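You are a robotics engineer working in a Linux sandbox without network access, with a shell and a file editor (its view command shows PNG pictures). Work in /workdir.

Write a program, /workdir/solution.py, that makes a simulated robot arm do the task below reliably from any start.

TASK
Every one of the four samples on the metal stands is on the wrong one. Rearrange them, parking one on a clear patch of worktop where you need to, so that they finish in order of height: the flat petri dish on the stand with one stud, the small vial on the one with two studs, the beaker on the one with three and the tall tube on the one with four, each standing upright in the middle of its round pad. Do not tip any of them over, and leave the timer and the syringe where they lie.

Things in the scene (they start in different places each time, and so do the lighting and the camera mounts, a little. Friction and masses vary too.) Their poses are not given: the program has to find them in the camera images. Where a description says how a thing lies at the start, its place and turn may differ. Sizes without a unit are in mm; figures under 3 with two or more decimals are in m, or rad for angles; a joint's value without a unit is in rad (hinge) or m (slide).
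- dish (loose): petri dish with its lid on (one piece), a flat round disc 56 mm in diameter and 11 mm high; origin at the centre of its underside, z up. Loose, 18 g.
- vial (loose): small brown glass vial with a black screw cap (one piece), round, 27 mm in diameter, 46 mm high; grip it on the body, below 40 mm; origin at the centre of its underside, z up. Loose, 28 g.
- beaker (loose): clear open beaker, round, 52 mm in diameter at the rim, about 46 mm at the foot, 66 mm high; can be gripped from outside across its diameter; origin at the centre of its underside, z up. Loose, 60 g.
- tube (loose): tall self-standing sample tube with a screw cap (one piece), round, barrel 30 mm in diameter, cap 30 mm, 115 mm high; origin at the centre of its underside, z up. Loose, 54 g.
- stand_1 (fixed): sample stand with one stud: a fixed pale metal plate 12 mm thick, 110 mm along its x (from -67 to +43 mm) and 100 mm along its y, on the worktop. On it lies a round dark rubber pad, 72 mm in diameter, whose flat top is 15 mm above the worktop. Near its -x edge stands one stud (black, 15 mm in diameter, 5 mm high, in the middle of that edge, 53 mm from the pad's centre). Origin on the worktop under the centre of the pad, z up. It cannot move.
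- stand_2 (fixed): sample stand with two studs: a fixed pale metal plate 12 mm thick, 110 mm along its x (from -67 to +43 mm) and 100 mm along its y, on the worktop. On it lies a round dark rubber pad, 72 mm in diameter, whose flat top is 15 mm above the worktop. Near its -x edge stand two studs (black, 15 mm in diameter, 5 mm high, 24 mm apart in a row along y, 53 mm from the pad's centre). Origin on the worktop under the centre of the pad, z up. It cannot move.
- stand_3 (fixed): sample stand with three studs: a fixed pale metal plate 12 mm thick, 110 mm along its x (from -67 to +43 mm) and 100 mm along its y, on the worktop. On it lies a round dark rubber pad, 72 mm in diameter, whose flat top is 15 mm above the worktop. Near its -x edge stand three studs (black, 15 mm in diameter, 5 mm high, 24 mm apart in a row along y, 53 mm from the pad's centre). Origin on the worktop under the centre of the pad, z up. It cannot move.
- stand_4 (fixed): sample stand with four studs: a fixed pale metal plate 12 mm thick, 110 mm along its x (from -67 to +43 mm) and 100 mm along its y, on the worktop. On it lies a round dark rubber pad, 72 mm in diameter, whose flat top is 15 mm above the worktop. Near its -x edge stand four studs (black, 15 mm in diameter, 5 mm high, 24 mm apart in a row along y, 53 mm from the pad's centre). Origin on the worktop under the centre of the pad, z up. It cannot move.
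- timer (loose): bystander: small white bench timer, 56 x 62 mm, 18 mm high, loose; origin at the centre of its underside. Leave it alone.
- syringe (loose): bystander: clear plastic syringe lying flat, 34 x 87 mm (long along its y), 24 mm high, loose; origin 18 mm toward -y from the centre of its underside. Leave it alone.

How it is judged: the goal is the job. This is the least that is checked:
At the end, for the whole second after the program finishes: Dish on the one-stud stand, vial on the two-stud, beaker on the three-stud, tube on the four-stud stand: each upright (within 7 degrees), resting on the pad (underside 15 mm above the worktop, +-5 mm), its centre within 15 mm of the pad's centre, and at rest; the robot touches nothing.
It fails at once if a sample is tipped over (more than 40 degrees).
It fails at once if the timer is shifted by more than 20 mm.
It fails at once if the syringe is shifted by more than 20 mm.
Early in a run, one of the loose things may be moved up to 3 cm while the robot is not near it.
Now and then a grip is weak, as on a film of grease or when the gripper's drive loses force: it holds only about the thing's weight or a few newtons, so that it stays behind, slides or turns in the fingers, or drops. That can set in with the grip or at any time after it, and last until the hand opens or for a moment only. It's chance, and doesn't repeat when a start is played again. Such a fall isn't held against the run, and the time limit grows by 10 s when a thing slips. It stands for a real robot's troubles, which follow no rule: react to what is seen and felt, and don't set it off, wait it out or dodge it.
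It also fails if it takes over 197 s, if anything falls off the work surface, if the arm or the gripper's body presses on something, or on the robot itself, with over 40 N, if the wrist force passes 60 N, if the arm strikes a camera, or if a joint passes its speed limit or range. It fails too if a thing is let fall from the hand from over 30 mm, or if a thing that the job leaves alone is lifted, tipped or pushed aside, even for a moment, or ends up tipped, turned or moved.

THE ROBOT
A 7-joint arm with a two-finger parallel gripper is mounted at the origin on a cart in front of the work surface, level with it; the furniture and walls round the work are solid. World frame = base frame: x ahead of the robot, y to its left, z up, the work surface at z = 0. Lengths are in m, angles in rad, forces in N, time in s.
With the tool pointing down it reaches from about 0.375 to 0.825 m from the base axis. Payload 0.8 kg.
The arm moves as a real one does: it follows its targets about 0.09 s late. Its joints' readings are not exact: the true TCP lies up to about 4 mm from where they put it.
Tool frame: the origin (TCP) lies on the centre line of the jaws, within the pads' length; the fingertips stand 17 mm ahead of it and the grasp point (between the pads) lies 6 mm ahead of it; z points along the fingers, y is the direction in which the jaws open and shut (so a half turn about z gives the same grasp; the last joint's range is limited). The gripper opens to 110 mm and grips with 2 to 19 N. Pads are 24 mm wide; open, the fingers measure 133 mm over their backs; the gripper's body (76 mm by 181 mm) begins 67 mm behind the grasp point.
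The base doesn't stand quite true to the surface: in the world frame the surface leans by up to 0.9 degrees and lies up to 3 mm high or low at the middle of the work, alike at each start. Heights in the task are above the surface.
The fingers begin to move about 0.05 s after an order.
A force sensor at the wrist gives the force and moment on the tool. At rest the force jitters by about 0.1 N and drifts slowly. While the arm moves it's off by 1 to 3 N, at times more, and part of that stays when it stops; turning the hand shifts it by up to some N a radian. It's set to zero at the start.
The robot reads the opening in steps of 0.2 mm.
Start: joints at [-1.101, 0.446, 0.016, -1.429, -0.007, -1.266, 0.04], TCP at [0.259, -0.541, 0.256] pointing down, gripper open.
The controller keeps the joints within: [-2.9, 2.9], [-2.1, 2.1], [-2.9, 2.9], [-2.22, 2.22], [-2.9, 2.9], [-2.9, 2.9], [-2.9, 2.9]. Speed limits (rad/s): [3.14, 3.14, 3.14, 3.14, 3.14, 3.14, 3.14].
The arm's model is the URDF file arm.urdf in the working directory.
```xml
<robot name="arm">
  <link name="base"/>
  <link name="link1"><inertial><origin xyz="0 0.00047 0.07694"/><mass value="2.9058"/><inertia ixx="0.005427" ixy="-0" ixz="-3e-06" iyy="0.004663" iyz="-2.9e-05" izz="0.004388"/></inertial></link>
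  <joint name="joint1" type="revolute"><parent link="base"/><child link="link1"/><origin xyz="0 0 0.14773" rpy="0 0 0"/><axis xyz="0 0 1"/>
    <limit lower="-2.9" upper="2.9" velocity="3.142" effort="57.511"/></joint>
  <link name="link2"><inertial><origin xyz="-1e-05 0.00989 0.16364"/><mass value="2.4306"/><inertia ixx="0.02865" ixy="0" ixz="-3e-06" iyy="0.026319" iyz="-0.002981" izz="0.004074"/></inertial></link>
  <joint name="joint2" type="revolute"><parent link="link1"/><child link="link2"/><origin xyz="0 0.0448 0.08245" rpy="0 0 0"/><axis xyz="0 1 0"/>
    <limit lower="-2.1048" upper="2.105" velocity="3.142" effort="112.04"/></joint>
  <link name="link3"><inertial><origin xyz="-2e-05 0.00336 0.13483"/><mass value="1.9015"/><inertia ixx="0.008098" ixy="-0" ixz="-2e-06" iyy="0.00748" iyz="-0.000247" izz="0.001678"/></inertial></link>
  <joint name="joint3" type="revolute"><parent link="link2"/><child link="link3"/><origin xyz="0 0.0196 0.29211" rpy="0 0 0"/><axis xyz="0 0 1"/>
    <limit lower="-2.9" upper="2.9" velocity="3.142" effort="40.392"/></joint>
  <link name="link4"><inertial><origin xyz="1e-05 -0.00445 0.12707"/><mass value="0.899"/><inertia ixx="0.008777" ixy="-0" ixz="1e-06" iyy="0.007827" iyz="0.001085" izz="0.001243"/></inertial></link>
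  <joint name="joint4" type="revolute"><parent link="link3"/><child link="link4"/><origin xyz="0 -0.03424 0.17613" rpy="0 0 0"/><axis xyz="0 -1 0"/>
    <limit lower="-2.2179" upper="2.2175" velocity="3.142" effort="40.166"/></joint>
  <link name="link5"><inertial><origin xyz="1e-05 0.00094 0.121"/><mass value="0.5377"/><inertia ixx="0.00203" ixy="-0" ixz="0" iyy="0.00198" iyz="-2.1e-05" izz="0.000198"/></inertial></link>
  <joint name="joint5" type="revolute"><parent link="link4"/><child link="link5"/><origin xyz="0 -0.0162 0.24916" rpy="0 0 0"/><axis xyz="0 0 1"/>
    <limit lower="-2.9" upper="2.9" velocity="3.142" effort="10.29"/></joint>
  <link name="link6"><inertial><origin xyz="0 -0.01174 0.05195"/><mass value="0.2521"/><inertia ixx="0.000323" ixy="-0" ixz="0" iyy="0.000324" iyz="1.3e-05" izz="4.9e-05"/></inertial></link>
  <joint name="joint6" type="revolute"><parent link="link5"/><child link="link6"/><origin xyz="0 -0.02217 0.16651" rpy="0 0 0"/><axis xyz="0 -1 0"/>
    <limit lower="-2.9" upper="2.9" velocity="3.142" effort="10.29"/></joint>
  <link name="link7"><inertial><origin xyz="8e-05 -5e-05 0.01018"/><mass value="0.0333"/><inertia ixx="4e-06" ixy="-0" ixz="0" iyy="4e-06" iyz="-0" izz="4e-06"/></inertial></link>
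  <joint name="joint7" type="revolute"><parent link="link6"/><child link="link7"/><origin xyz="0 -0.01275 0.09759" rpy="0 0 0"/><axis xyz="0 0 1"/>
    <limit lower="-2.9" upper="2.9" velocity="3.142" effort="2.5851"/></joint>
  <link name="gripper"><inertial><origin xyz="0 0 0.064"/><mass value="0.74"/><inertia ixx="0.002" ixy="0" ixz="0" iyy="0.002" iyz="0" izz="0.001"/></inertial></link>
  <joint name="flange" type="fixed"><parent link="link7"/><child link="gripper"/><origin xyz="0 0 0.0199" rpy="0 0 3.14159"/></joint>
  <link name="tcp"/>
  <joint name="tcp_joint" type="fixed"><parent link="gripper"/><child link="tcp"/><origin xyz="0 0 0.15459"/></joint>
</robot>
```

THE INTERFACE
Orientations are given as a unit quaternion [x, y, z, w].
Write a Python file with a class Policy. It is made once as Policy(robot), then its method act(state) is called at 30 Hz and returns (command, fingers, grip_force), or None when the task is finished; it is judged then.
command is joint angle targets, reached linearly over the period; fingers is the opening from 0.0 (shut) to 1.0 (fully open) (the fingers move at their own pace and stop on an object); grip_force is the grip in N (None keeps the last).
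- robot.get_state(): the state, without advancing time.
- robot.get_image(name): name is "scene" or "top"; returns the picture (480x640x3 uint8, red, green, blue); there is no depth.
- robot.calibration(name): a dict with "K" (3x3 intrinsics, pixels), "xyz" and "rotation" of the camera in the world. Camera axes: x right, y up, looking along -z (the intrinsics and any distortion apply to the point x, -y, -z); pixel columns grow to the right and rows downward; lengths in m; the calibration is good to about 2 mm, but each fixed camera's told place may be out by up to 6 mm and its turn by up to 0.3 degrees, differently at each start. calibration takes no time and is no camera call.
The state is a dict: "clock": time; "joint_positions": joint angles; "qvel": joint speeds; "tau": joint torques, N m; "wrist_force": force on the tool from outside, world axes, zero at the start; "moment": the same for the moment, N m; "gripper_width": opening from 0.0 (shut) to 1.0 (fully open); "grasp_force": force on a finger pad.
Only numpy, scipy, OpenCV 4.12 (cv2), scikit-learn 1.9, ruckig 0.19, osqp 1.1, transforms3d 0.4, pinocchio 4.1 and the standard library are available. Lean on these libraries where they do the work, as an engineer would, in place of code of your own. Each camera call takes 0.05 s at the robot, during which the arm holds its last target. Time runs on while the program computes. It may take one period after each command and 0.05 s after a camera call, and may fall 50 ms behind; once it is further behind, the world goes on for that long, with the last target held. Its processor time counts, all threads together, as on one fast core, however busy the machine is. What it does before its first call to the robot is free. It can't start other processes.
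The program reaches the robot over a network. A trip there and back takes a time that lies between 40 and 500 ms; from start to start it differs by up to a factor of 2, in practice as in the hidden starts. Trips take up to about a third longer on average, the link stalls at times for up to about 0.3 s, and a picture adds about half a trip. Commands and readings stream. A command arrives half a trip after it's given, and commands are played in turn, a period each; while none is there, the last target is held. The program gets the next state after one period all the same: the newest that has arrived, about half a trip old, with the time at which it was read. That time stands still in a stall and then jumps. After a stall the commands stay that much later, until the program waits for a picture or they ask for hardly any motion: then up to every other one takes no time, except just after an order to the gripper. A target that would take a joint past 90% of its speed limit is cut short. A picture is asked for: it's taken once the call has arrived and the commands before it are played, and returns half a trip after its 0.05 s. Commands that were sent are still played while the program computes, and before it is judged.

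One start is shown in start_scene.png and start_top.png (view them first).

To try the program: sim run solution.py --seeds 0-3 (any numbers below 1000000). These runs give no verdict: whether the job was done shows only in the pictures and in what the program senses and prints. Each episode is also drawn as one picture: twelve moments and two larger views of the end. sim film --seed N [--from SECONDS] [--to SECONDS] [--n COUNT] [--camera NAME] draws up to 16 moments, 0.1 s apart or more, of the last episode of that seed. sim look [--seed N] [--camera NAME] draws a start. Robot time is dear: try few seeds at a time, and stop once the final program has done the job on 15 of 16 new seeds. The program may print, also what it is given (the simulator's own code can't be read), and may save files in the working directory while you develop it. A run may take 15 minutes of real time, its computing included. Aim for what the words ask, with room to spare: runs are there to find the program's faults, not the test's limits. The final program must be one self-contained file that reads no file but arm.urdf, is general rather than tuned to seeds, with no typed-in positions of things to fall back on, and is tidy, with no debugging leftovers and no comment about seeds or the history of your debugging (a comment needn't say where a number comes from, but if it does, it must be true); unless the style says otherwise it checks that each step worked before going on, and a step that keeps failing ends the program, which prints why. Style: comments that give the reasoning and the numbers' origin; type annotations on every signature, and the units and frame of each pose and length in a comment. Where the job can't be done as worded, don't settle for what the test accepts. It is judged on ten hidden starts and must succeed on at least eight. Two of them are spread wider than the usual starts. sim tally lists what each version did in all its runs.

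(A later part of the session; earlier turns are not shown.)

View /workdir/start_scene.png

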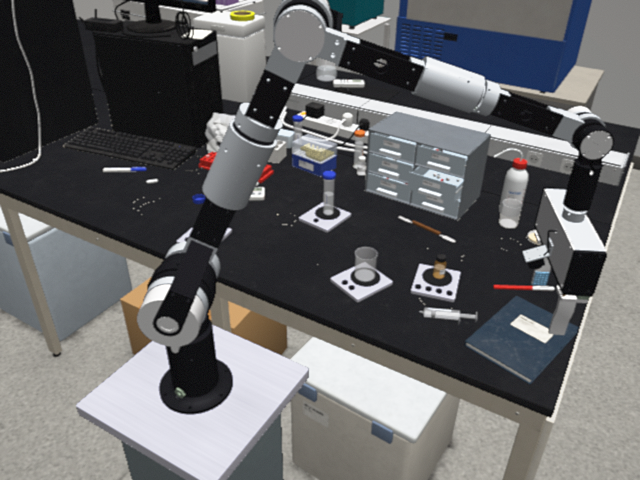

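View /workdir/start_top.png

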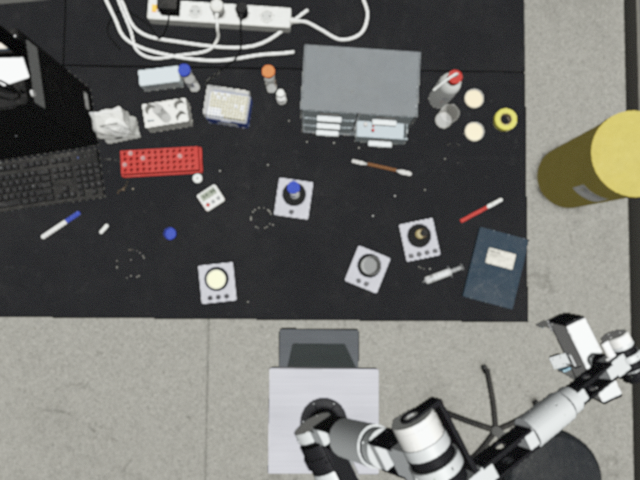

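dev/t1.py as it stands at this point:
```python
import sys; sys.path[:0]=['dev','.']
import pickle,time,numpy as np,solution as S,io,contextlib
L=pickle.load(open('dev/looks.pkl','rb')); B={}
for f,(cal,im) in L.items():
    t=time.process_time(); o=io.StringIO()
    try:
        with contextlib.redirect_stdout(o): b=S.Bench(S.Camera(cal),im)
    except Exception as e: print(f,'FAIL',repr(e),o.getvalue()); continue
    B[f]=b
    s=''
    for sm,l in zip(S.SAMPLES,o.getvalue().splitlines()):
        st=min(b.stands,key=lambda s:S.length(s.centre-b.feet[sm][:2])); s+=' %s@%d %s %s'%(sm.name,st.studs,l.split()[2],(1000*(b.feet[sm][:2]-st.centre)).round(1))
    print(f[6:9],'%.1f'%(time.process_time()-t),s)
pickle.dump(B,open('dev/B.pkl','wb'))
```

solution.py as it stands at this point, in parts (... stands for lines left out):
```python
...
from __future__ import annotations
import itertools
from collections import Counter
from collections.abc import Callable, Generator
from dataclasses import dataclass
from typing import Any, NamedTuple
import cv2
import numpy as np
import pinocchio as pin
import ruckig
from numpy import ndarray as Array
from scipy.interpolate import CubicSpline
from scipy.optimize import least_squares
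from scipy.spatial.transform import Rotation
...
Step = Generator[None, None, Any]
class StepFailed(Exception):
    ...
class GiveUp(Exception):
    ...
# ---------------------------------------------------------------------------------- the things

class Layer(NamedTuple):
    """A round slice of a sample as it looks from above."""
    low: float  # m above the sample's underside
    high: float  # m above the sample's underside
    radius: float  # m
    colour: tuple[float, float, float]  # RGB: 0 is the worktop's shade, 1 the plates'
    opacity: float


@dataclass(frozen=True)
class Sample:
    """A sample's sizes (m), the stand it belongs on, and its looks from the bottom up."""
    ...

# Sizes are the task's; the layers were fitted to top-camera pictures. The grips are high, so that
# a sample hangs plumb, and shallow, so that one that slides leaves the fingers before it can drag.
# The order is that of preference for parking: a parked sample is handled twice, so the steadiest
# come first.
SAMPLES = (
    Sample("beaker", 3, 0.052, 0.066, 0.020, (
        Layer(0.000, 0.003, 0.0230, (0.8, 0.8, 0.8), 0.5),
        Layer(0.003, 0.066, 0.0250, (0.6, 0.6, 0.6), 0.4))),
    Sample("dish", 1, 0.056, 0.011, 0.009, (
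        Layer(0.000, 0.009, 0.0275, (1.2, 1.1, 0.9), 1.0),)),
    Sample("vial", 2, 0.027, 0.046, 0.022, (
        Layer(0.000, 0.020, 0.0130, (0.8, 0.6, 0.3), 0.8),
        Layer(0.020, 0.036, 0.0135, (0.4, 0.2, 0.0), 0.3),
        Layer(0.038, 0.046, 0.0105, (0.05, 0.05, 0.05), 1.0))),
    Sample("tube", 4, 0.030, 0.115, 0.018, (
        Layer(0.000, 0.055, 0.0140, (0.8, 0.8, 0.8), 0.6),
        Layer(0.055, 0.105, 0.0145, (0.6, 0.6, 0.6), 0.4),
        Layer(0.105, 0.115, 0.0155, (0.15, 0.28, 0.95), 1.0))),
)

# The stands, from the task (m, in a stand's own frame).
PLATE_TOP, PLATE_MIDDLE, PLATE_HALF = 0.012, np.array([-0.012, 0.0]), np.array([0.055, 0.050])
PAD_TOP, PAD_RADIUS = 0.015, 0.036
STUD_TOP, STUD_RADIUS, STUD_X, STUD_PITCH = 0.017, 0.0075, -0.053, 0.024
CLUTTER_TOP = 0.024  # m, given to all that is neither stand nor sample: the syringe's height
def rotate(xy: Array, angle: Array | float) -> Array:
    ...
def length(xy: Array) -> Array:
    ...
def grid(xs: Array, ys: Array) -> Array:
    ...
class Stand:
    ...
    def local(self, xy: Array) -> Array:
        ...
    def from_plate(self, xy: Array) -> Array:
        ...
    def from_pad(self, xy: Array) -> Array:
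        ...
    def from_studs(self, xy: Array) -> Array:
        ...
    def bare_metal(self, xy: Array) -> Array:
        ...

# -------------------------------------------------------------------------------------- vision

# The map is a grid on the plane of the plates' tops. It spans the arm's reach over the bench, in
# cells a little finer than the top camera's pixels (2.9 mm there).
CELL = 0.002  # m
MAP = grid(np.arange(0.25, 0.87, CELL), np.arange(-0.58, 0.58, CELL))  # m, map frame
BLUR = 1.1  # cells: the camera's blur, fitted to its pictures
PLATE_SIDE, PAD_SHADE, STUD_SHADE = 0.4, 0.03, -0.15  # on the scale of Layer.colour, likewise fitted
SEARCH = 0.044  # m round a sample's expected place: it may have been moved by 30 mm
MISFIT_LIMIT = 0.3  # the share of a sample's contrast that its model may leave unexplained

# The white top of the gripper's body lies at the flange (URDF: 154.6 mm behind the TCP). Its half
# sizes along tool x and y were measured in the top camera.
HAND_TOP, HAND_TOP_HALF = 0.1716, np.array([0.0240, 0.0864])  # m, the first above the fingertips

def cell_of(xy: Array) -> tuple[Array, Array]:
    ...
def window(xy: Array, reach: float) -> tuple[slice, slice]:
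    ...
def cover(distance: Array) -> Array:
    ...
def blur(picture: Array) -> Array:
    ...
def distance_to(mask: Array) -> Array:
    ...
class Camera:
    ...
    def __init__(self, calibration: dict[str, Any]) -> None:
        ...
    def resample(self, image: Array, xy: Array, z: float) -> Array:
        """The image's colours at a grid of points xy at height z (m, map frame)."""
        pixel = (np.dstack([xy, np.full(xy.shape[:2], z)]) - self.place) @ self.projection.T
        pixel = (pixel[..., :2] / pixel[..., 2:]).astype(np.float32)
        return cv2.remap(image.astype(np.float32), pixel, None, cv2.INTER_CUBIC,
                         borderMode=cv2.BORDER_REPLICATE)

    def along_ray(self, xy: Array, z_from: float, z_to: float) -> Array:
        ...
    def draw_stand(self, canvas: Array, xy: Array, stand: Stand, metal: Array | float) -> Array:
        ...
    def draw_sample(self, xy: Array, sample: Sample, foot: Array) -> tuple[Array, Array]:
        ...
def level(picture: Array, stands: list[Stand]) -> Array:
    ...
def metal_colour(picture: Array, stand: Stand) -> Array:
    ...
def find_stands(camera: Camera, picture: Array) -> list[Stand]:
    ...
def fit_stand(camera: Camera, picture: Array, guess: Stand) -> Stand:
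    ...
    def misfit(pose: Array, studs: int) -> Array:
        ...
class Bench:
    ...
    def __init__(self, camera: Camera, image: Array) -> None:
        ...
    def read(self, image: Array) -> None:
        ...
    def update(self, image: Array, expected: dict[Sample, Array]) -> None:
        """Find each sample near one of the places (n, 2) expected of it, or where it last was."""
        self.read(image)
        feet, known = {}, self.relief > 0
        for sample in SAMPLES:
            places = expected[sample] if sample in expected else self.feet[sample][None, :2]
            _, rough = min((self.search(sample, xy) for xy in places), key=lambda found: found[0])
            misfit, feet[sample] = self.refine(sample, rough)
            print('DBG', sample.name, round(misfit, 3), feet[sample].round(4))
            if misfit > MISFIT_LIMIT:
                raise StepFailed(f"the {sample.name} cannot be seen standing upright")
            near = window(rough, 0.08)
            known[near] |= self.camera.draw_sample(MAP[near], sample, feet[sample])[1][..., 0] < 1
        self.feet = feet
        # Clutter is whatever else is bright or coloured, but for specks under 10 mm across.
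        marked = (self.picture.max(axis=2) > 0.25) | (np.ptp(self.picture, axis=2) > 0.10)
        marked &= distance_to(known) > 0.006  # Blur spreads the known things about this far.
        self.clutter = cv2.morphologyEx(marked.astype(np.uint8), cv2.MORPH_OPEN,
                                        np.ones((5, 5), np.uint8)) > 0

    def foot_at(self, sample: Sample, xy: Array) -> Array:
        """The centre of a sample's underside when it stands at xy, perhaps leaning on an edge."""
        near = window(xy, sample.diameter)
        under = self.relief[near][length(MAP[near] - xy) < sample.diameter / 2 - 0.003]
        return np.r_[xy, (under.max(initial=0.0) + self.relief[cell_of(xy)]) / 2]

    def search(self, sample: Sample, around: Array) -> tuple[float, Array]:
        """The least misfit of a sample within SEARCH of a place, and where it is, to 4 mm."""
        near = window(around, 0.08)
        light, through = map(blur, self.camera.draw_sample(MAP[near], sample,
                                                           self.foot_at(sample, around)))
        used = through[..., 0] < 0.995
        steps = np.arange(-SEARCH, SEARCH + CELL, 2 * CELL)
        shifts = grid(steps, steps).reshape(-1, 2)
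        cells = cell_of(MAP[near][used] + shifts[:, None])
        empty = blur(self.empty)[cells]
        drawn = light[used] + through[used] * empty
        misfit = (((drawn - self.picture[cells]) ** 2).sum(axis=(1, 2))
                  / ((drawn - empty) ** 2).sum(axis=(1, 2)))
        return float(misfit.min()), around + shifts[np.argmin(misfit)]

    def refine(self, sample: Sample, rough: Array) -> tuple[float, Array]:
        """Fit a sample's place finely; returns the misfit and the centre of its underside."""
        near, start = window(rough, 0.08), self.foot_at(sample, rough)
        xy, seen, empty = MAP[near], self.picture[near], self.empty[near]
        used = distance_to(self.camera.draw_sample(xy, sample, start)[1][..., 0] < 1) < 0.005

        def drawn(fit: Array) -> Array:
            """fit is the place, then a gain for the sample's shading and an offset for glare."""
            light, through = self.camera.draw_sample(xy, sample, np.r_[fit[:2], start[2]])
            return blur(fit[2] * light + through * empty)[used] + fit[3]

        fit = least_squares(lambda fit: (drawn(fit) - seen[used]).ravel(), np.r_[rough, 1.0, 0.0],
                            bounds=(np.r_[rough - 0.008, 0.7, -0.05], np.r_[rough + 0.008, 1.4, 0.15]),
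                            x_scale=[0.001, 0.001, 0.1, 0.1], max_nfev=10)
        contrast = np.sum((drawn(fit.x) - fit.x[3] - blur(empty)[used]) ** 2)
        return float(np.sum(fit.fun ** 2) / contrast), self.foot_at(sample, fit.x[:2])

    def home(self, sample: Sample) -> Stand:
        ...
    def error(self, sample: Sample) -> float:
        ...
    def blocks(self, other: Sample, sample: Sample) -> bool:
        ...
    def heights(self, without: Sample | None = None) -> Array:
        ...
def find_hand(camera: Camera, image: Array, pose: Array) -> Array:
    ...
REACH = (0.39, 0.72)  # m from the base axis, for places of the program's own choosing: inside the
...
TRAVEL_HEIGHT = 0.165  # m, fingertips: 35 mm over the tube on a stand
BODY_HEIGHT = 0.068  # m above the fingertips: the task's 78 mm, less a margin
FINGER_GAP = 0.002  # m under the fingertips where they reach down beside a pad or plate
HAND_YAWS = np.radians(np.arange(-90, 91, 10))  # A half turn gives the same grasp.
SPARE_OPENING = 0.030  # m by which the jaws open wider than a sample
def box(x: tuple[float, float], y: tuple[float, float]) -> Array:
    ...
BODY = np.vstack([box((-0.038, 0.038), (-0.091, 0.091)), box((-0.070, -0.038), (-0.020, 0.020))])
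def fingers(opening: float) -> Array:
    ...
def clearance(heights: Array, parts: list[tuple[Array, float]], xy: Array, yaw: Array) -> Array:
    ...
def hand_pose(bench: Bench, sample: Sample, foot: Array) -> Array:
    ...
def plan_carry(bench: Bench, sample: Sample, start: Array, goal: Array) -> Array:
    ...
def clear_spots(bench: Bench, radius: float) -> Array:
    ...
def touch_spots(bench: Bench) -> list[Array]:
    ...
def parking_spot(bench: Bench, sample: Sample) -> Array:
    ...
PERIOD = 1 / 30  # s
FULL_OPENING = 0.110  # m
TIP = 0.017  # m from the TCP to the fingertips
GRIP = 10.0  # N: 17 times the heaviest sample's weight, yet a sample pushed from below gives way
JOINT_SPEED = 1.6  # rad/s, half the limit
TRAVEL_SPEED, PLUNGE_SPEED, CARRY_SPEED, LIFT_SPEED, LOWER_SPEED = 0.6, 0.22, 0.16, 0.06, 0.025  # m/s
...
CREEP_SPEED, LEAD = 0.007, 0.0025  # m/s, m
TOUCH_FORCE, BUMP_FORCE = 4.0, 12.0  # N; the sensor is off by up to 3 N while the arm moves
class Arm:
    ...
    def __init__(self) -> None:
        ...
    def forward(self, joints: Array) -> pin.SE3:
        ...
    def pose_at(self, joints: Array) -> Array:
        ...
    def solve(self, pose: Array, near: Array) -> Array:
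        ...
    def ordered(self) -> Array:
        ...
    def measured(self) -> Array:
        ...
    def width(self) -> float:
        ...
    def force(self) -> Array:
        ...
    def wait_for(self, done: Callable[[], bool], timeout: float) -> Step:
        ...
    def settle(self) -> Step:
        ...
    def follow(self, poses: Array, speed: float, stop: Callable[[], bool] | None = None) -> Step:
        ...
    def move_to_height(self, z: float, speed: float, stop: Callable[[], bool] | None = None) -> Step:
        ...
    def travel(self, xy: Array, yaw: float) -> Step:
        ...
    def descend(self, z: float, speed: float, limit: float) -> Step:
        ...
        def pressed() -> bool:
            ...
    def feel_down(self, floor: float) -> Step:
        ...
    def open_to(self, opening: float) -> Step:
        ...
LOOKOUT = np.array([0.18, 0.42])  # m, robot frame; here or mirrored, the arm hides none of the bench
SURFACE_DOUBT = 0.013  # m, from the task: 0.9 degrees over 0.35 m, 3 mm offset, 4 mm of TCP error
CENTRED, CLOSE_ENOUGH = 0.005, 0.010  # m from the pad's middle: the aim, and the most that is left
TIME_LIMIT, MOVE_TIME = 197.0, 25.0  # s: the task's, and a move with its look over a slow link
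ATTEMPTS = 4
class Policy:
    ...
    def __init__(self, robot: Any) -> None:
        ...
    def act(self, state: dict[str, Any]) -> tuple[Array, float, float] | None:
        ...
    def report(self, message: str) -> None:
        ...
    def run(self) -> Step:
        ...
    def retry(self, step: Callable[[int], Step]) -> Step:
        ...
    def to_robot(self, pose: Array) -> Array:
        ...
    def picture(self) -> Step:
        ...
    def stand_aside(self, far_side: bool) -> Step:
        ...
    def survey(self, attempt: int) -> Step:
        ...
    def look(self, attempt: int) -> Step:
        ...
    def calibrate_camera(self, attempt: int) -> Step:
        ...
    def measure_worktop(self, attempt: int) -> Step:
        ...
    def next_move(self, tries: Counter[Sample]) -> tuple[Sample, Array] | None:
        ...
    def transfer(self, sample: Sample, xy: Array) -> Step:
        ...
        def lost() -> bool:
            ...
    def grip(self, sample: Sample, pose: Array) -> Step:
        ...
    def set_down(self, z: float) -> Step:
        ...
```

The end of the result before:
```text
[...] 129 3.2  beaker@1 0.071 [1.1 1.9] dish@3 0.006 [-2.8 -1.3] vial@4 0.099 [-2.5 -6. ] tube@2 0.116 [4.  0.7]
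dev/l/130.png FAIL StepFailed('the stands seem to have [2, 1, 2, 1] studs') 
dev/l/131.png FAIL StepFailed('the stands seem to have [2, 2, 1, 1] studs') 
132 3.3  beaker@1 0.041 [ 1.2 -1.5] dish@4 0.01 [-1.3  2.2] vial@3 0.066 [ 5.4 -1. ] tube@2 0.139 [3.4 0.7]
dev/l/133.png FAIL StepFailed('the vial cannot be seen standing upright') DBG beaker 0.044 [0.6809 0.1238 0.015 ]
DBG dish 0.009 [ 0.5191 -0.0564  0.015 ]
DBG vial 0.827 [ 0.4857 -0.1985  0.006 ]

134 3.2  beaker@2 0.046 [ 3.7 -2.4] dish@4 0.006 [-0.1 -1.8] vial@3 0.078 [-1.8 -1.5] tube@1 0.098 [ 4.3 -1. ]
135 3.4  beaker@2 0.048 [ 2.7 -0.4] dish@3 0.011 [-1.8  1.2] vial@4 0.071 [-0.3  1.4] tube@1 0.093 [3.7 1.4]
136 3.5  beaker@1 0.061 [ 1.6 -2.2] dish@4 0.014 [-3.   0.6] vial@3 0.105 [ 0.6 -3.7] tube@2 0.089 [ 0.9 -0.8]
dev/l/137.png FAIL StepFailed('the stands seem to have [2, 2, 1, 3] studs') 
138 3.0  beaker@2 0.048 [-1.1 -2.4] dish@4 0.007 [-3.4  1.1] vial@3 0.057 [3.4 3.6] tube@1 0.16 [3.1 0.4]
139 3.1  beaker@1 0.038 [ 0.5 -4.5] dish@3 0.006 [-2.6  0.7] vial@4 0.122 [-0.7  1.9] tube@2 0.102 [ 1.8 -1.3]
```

```bash
cd /workdir; cat > dev/t2.py <<'E'
import sys; sys.path[:0]=['dev','.']
import pickle,numpy as np,solution as S,cv2
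L=pickle.load(open('dev/looks.pkl','rb')); out=[]
for k in (101,106):
    cal,im=L[f'dev/l/{k}.png']; c=S.Camera(cal); p=S.level(c.resample(im,S.MAP,.012),[]); e=p*0
    of=S.fit_stand
    def fs(c,pic,g):
        global e
        r=of(c,pic,g); print(g,r); e=c.draw_stand(e,S.MAP,r,1.0); return r
    S.fit_stand=fs
    try: S.find_stands(c,p)
    except Exception as x: print(x)
    S.fit_stand=of
    out.append(np.hstack([p,S.blur(e)]))
cv2.imwrite('m.png',(np.vstack(out)[...,::-1]*180+30).clip(0,255))
E
python dev/t2.py
```

View /workdir/m.png

```text
Stand(centre=array([0.458, 0.328]), yaw=np.float64(0.0), studs=0) Stand(centre=array([0.45962732, 0.32938154]), yaw=np.float64(0.024712730193596884), studs=4)
Stand(centre=array([ 0.53 , -0.104]), yaw=np.float64(0.0), studs=0) Stand(centre=array([ 0.5286333 , -0.10437419]), yaw=np.float64(-0.0049210090409972105), studs=2)
Stand(centre=array([0.634, 0.196]), yaw=np.float64(0.13962634015954636), studs=0) Stand(centre=array([0.63131231, 0.19430604]), yaw=np.float64(0.19521114981364251), studs=1)
Stand(centre=array([ 0.626, -0.312]), yaw=np.float64(0.13962634015954636), studs=0) Stand(centre=array([ 0.62448455, -0.31000472]), yaw=np.float64(0.14579365553476847), studs=1)
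the stands seem to have [4, 2, 1, 1] studs
Stand(centre=array([ 0.546, -0.16 ]), yaw=np.float64(6.14355896702004), studs=0) Stand(centre=array([ 0.54472144, -0.16109992]), yaw=np.float64(6.101205208509525), studs=3)
Stand(centre=array([ 0.626, -0.316]), yaw=np.float64(6.14355896702004), studs=0) Stand(centre=array([ 0.62399568, -0.31497061]), yaw=np.float64(6.127346918859598), studs=2)
Stand(centre=array([0.382, 0.304]), yaw=np.float64(0.2792526803190927), studs=0) Stand(centre=array([0.38350455, 0.30284497]), yaw=np.float64(0.2057230824812993), studs=1)
Stand(centre=array([0.686, 0.072]), yaw=np.float64(6.14355896702004), studs=0) Stand(centre=array([0.68589066, 0.07135789]), yaw=np.float64(6.0834572319974), studs=4)
[ WARN:0@4.481] global loadsave.cpp:1063 imwrite_ Unsupported depth image for selected encoder is fallbacked to CV_8U.
```

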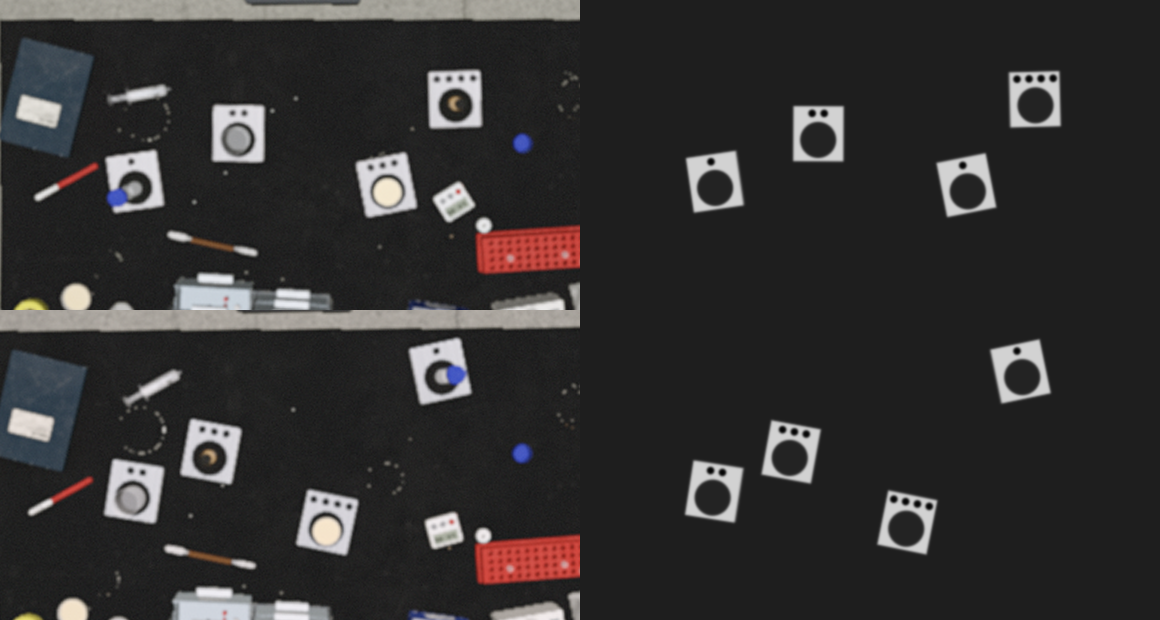

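```bash
cd /workdir; cat > dev/t3.py <<'E'
import sys; sys.path[:0]=['dev','.']
import pickle,glob,numpy as np,solution as S,cv2
from scipy.optimize import least_squares
L=pickle.load(open('dev/looks.pkl','rb')); B=pickle.load(open('dev/B.pkl','rb'))
for f in list(B)[:6]:
  for g in (1,1.6,2.2):
    cal,im=L[f]; b=B[f]; c=b.camera; p=S.level(c.resample((im/255.)**g,S.MAP,.012),b.stands)
    st=max(b.stands,key=lambda s:s.studs); near=S.window(st.centre,.1); xy=S.MAP[near]; seen=p[near].mean(2,keepdims=True)
    used=(st.from_plate(xy)<.01)&(st.from_pad(xy)>-.002)
    def r(v):
        S.BLUR,S.PLATE_SIDE,S.PAD_SHADE,S.STUD_SHADE=v[4:8]
        return (S.blur(c.draw_stand(seen*0+v[8],xy,S.Stand(v[:2],v[2],4),v[3]))-seen)[used,0]
    o=least_squares(r,np.r_[st.centre,st.yaw,1,1.3,.4,0,0,0],x_scale=[.001,.001,.02]+[.1]*6)
    print(f,g,np.std(o.fun).round(3),o.x[3:].round(2))
E
python dev/t3.py
```

```text
dev/l/100.png 1 0.06 [1.03 1.47 2.57 0.41 0.33 0.03]
dev/l/100.png 1.6 0.047 [1.03 1.38 1.87 0.3  0.25 0.01]
dev/l/100.png 2.2 0.039 [1.03 1.31 1.14 0.19 0.17 0.  ]
dev/l/102.png 1 0.056 [1.01 1.39 0.78 0.54 0.28 0.03]
dev/l/102.png 1.6 0.039 [0.99 1.34 0.42 0.44 0.18 0.01]
dev/l/102.png 2.2 0.033 [ 0.97  1.31  0.1   0.34  0.1  -0.01]
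dev/l/107.png 1 0.073 [1.05 1.61 3.11 0.43 0.3  0.05]
dev/l/107.png 1.6 0.057 [1.04 1.47 2.05 0.29 0.21 0.03]
dev/l/107.png 2.2 0.045 [1.04 1.37 1.16 0.15 0.12 0.01]
dev/l/108.png 1 0.049 [1.04 1.37 0.99 0.58 0.32 0.  ]
dev/l/108.png 1.6 0.041 [ 1.03  1.29  0.49  0.45  0.21 -0.01]
dev/l/108.png 2.2 0.042 [ 1.01  1.26  0.08  0.34  0.13 -0.01]
dev/l/110.png 1 0.078 [1.05 1.48 1.13 0.5  0.29 0.05]
dev/l/110.png 1.6 0.062 [1.05 1.4  0.57 0.35 0.18 0.03]
dev/l/110.png 2.2 0.049 [1.05 1.35 0.14 0.21 0.08 0.02]
dev/l/115.png 1 0.062 [0.99 1.47 1.28 0.45 0.26 0.07]
dev/l/115.png 1.6 0.05 [0.98 1.39 0.88 0.32 0.15 0.04]
dev/l/115.png 2.2 0.044 [0.97 1.35 0.5  0.2  0.06 0.02]
```

```bash
cd /workdir; python - <<'E'
s=open('solution.py').read()
def rep(a,b):
    global s
    assert s.count(a)==1,a
    s=s.replace(a,b)
rep('''BLUR = 1.1  # cells: the camera's blur, fitted to its pictures
PLATE_SIDE, PAD_SHADE, STUD_SHADE = 0.4, 0.03, -0.15  # on the scale of Layer.colour, likewise fitted
''','''# The camera blurs in linear light, so pictures are compared there. Fitted to its pictures:
GAMMA, BLUR = 2.2, 1.3  # BLUR is a Gaussian's sigma in cells
PLATE_SIDE, PAD_SHADE, STUD_SHADE = 0.3, 0.0, 0.1  # on the scale of Layer.colour
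''')
rep('''        """The image's colours at''','''        """The image's linear colours at''')
rep('''cv2.remap(image.astype(np.float32), pixel, None, cv2.INTER_CUBIC,
                         borderMode=cv2.BORDER_REPLICATE)''','''cv2.remap((image.astype(np.float32) / 255) ** GAMMA, pixel, None, cv2.INTER_CUBIC,
                         borderMode=cv2.BORDER_REPLICATE)''')
rep("# RGB: 0 is","# linear RGB: 0 is")
a=s.index("    def search("); b=s.index("    def refine(")
s=s[:a]+'''    def search(self, sample: Sample, around: Array) -> tuple[float, Array]:
        """The least misfit of a sample within SEARCH of a place, and where it is, to one cell."""
        near, margin = window(around, 0.06), round(SEARCH / CELL)
        light, through = map(blur, self.camera.draw_sample(MAP[near], sample,
                                                           self.foot_at(sample, around)))
        used = np.repeat(through < 0.99, 3, axis=2)
        reach = (np.arange(part.start - margin, part.stop + margin).clip(0, size - 1)
                 for part, size in zip(near, MAP.shape))
        cells = np.ix_(*reach)
        empty = blur(self.empty[cells])

        def squared_gap(seen: Array) -> Array:
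            """The sum of (light + through * empty - seen)^2 at every shift, as correlations."""
            terms = ((empty ** 2, through ** 2), (seen ** 2, 1.0), (empty, 2 * light * through),
                     (seen, -2 * light), (empty * seen, -2 * through))
            return np.sum(used * light ** 2) + sum(
                cv2.matchTemplate(np.float32(field), np.float32(used * weight), cv2.TM_CCORR)
                for field, weight in terms)

        misfit = squared_gap(self.picture[cells]) / squared_gap(empty)
        best = np.unravel_index(np.argmin(misfit), misfit.shape)
        return float(misfit[best]), around + CELL * (np.array(best) - margin)

'''+s[b:]
rep("near, start = window(rough, 0.08)","near, start = window(rough, 0.064)")
rep("(self.picture.max(axis=2) > 0.25) | (np.ptp(self.picture, axis=2) > 0.10)","(self.picture.max(axis=2) > 0.2) | (np.ptp(self.picture, axis=2) > 0.06)")
rep("np.r_[rough - 0.008, 0.7, -0.05], np.r_[rough + 0.008, 1.4, 0.15]","np.r_[rough - 0.008, 0.6, -0.03], np.r_[rough + 0.008, 1.6, 0.10]")
rep("(0.8, 0.8, 0.8), 0.5","(0.6, 0.6, 0.6), 0.5");rep("(0.6, 0.6, 0.6), 0.4))),\n    Sample(\"dish","(0.4, 0.4, 0.4), 0.4))),\n    Sample(\"dish")
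rep("(0.8, 0.6, 0.3)","(0.7, 0.4, 0.1)");rep("(0.4, 0.2, 0.0)","(0.2, 0.1, 0.0)");rep("(0.05, 0.05, 0.05)","(0.02, 0.02, 0.02)");rep("(0.15, 0.28, 0.95)","(0.05, 0.13, 0.8)")
open('solution.py','w').write(s)
E
cat > dev/fit.py <<'E'
import sys; sys.path[:0]=['dev','.']
import pickle,numpy as np,solution as S,dataclasses,cv2
from scipy.optimize import least_squares
B=list(pickle.load(open('dev/B.pkl','rb')).values())[:24]
vis=[]
for sm in S.SAMPLES:
    feet=[b.feet[sm].copy() for b in B]; cur=sm
    def mk(v):
        v=v.reshape(-1,6); return dataclasses.replace(sm,layers=tuple(S.Layer(l.low,float(round(l.high,4)),float(w[0]),tuple(map(float,w[1:4])),float(w[4])) for l,w in zip(sm.layers,v)))
    v=np.array([[l.radius,*l.colour,l.opacity,0] for l in sm.layers]).ravel(); v0=v.copy(); sc=np.tile([.001,.2,.2,.2,.2,1],len(sm.layers))
    for it in range(3):
        D=[]
        for b,f in zip(B,feet):
            near=S.window(f[:2],.06); xy=S.MAP[near]; D.append((b,f,xy,b.picture[near],b.empty[near],S.distance_to(b.camera.draw_sample(xy,cur,f)[1][...,0]<1)<.004))
        def r(v):
            m=mk(v); o=[]
            for b,f,xy,p,e,u in D:
                l,t=b.camera.draw_sample(xy,m,f); o.append((S.blur(l+t*e)-p)[u].ravel())
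            return np.concatenate(o+[.3*(v-v0)/sc])
        n=len(sm.layers)
        v=least_squares(r,v.clip(-1,None),x_scale=sc,max_nfev=6,bounds=(np.tile([0,-.01,-.01,-.01,0,-1],n),np.tile([1,2,2,2,1.0001,1],n))).x; cur=mk(v)
        res=[b.refine(cur,f[:2]) for b,f in zip(B,feet)]; feet=[x[1] for x in res]
    print(sm.name,np.round([x[0] for x in res],2))
    for l in cur.layers: print('        Layer(%.3f, %.3f, %.4f, (%.2f, %.2f, %.2f), %.2f),'%(l.low,l.high,l.radius,*l.colour,l.opacity))
    a=[];c=[]
    for b,f,xy,p,e,u in D[:10]:
        l,t=b.camera.draw_sample(xy,cur,f); a.append(p[:60,:60]); c.append(S.blur(l+t*e)[:60,:60])
    vis+=[np.hstack(a),np.hstack(c)]
cv2.imwrite('m.png',cv2.resize(((np.vstack(vis)[...,::-1]*.65+.02).clip(0,1)**(1/2.2)*255).astype(np.uint8),None,fx=2.5,fy=2.5))
E
export OMP_NUM_THREADS=1; python dev/t1.py | cut -c1-170; python dev/fit.py
```

View /workdir/m.png

```text
100 5.5  beaker@2 0.039 [ 1.7 -3.2] dish@4 0.005 [-0.8 -1.8] vial@3 0.056 [2.8 2.1] tube@1 0.073 [ 2.8 -4.2]
101 4.2  beaker@2 0.053 [-1.9  0.6] dish@3 0.003 [ 1.9 -0.9] vial@4 0.068 [-3.6  0.7] tube@1 0.065 [ 3.2 -3.2]
102 4.2  beaker@1 0.049 [-4.1 -3.2] dish@4 0.006 [ 2.2 -4. ] vial@3 0.08 [0.9 4.7] tube@2 0.048 [0.8 0.8]
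103 4.2  beaker@2 0.051 [ 0.9 -1.8] dish@3 0.003 [2.9 1.6] vial@4 0.067 [ 4.2 -4.8] tube@1 0.045 [-2.2 -3.3]
104 4.1  beaker@2 0.034 [2.6 2.5] dish@4 0.004 [ 1.8 -2.5] vial@3 0.073 [2.9 0.3] tube@1 0.071 [-0.  2.]
dev/l/105.png FAIL StepFailed('the vial cannot be seen standing upright') DBG beaker 0.033 [0.4248 0.4011 0.015 ]
DBG dish 0.002 [ 0.4798 -0.0782  0.015 ]
DBG vial 0.773 [0.6085 0.0745 0.017 ]

dev/l/106.png FAIL StepFailed('the vial cannot be seen standing upright') DBG beaker 0.034 [ 0.6249 -0.3128  0.015 ]
DBG dish 0.003 [0.6909 0.0719 0.015 ]
DBG vial 0.975 [ 0.5526 -0.1814  0.015 ]

107 4.4  beaker@2 0.018 [-0.7  4.2] dish@4 0.003 [ 1.9 -1.8] vial@3 0.07 [-2.4 -0.6] tube@1 0.067 [-2.1  3.8]
108 4.1  beaker@1 0.052 [1.5 1.9] dish@4 0.012 [-1.8  2.8] vial@3 0.083 [2.7 1.1] tube@2 0.054 [ 4.6 -2.3]
dev/l/109.png FAIL StepFailed('the vial cannot be seen standing upright') DBG beaker 0.038 [0.3922 0.3491 0.015 ]
DBG dish 0.009 [ 0.6304 -0.2795  0.015 ]
DBG vial 0.849 [ 0.4271 -0.0477  0.015 ]

110 4.1  beaker@1 0.015 [0.5 1.1] dish@3 0.003 [ 2. -2.] vial@4 0.084 [0.9 5.2] tube@2 0.102 [ 3.2 -2.7]
dev/l/111.png FAIL StepFailed('the vial cannot be seen standing upright') DBG beaker 0.049 [ 0.4118 -0.1228  0.015 ]
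DBG dish 0.007 [0.4782 0.2792 0.015 ]
DBG vial 0.808 [0.7062 0.1195 0.006 ]

dev/l/112.png FAIL StepFailed('the vial cannot be seen standing upright') DBG beaker 0.021 [ 0.4418 -0.0643  0.015 ]
DBG dish 0.004 [0.448 0.341 0.015]
DBG vial 0.952 [ 0.57   -0.3312  0.006 ]

113 4.3  beaker@2 0.03 [ 1.  -3.1] dish@3 0.005 [-2.5  2.3] vial@4 0.085 [5.1 3.1] tube@1 0.044 [-0.4  2.4]
dev/l/114.png FAIL StepFailed('the vial cannot be seen standing upright') DBG beaker 0.04 [0.4622 0.2396 0.015 ]
DBG dish 0.003 [ 0.4939 -0.1516  0.015 ]
DBG vial 0.784 [ 0.6249 -0.3437  0.012 ]

115 4.2  beaker@1 0.036 [ 1.6 -4. ] dish@3 0.008 [ 1.2 -3.2] vial@4 0.068 [-1.4  5. ] tube@2 0.046 [ 0.9 -5.5]
116 4.2  beaker@2 0.034 [3.3 1.4] dish@3 0.005 [ 0.3 -2.3] vial@4 0.057 [-0.3  0.1] tube@1 0.052 [-1.6  0.3]
117 4.4  beaker@1 0.049 [0.4 3.1] dish@4 0.005 [-2.1  3.3] vial@3 0.051 [-2.3 -1.3] tube@2 0.107 [ 0.4 -6. ]
118 4.2  beaker@1 0.032 [0.7 0.8] dish@4 0.003 [ 1.  -3.1] vial@3 0.08 [ 2.3 -0.3] tube@2 0.081 [-0.5 -2.7]
119 4.1  beaker@2 0.035 [-0.1 -0.7] dish@4 0.004 [2.8 3.4] vial@3 0.081 [3.9 1.5] tube@1 0.06 [-0.9 -2.5]
120 4.2  beaker@2 0.061 [-2.1  3.4] dish@3 0.004 [-3.   2.3] vial@4 0.07 [0.1 0.3] tube@1 0.064 [ 4.  -2.1]
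121 4.2  beaker@2 0.033 [ 1.4 -1.9] dish@3 0.004 [ 1.6 -3.8] vial@4 0.089 [4. 2.] tube@1 0.058 [ 1.8 -1.1]
122 4.1  beaker@2 0.03 [ 2.6 -0.9] dish@3 0.003 [-1.9 -3.5] vial@4 0.05 [ 0.2 -0.1] tube@1 0.05 [ 0.4 -0. ]
dev/l/123.png FAIL StepFailed('the vial cannot be seen standing upright') DBG beaker 0.035 [ 0.4817 -0.0653  0.015 ]
DBG dish 0.003 [0.5671 0.0972 0.015 ]
DBG vial 0.891 [ 0.555  -0.3762  0.006 ]

124 4.2  beaker@2 0.04 [1.8 3. ] dish@3 0.007 [-1.1 -4.5] vial@4 0.091 [ 2.5 -0.9] tube@1 0.076 [7.7 3.1]
125 4.3  beaker@2 0.04 [2.3 3. ] dish@3 0.002 [0.8 2.1] vial@4 0.063 [-3.9  2.5] tube@1 0.049 [4.1 1. ]
dev/l/126.png FAIL StepFailed('the beaker cannot be seen standing upright') DBG beaker 0.745 [ 0.5131 -0.133   0.015 ]

dev/l/127.png FAIL StepFailed('the vial cannot be seen standing upright') DBG beaker 0.03 [ 0.6509 -0.2613  0.015 ]
DBG dish 0.003 [0.4661 0.2993 0.015 ]
DBG vial 0.708 [ 0.4059 -0.0894  0.017 ]

128 4.2  beaker@1 0.048 [-1.3 -1. ] dish@4 0.004 [ 4.1 -1.9] vial@3 0.065 [-2.   1.2] tube@2 0.045 [ 3.3 -2.4]
129 4.3  beaker@1 0.063 [1.  2.4] dish@3 0.003 [-2.6 -1.3] vial@4 0.131 [-2.4 -6.4] tube@2 0.054 [4.5 1. ]
dev/l/130.png FAIL StepFailed('the vial cannot be seen standing upright') DBG beaker 0.024 [ 0.4894 -0.0462  0.015 ]
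DBG dish 0.008 [ 0.6267 -0.2798  0.015 ]
DBG vial 0.981 [0.6772 0.0246 0.006 ]

dev/l/131.png FAIL StepFailed('the vial cannot be seen standing upright') DBG beaker 0.037 [0.4631 0.3417 0.015 ]
DBG dish 0.004 [0.5645 0.1246 0.015 ]
DBG vial 0.771 [ 0.5409 -0.0525  0.012 ]

132 4.1  beaker@1 0.037 [ 0.9 -1.6] dish@4 0.011 [-1.1  2. ] vial@3 0.043 [ 5.1 -0.8] tube@2 0.057 [3.6 0.3]
133 4.1  beaker@1 0.037 [-2.2  3.5] dish@3 0.004 [-3.   0.1] vial@4 0.073 [-0.9 -4. ] tube@2 0.061 [2.1 4.1]
134 4.1  beaker@2 0.036 [ 3.4 -2.8] dish@4 0.005 [-0.3 -1.9] vial@3 0.06 [-1.3 -1.8] tube@1 0.05 [ 4.2 -1.1]
135 4.1  beaker@2 0.053 [ 2.6 -0.2] dish@3 0.007 [-1.8  1.2] vial@4 0.065 [-0.1  1.4] tube@1 0.038 [3.9 2.2]
136 4.2  beaker@1 0.054 [ 1.6 -2.4] dish@4 0.009 [-2.9  0.6] vial@3 0.1 [ 0.7 -4. ] tube@2 0.042 [1.1 0.4]
137 4.1  beaker@1 0.047 [-3.9  3. ] dish@3 0.008 [0.6 1.3] vial@4 0.077 [ 1.6 -0.1] tube@2 0.055 [ 2.3 -0.3]
138 4.2  beaker@2 0.039 [-1.5 -2.4] dish@4 0.005 [-3.2  1.1] vial@3 0.056 [3.3 3.8] tube@1 0.09 [3.3 0.1]
139 4.4  beaker@1 0.027 [ 0.7 -4.2] dish@3 0.005 [-2.3  0.7] vial@4 0.059 [-0.6  1.3] tube@2 0.045 [ 1.9 -0.1]
beaker [0.03 0.05 0.07 0.05 0.04 0.02 0.07 0.03 0.04 0.04 0.03 0.06 0.03 0.04
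 0.06 0.04 0.03 0.04 0.04 0.05 0.06 0.05 0.04 0.03]
        Layer(0.000, 0.003, 0.0224, (0.66, 0.65, 0.64), 0.66),
        Layer(0.003, 0.066, 0.0276, (0.88, 0.86, 0.80), 0.23),
dish [0.   0.   0.   0.   0.   0.   0.01 0.   0.01 0.   0.   0.   0.   0.
 0.   0.   0.   0.   0.   0.   0.   0.01 0.   0.  ]
        Layer(0.000, 0.009, 0.0272, (1.23, 1.11, 0.84), 1.00),
vial [0.01 0.01 0.03 0.02 0.01 0.02 0.03 0.05 0.02 0.02 0.02 0.02 0.02 0.01
 0.02 0.03 0.02 0.05 0.01 0.02 0.06 0.01 0.03 0.01]
        Layer(0.000, 0.020, 0.0128, (0.76, 0.53, 0.27), 0.97),
        Layer(0.020, 0.036, 0.0135, (0.20, 0.10, 0.00), 0.00),
        Layer(0.038, 0.046, 0.0109, (0.04, 0.03, 0.03), 1.00),
tube [0.03 0.04 0.02 0.02 0.02 0.02 0.04 0.06 0.02 0.03 0.03 0.07 0.03 0.03
 0.03 0.04 0.01 0.04 0.05 0.03 0.03 0.04 0.03 0.03]
        Layer(0.000, 0.055, 0.0136, (0.84, 0.84, 0.80), 0.67),
        Layer(0.055, 0.105, 0.0120, (0.93, 0.89, 0.58), 0.65),
        Layer(0.105, 0.115, 0.0171, (0.08, 0.13, 0.69), 1.00),
```

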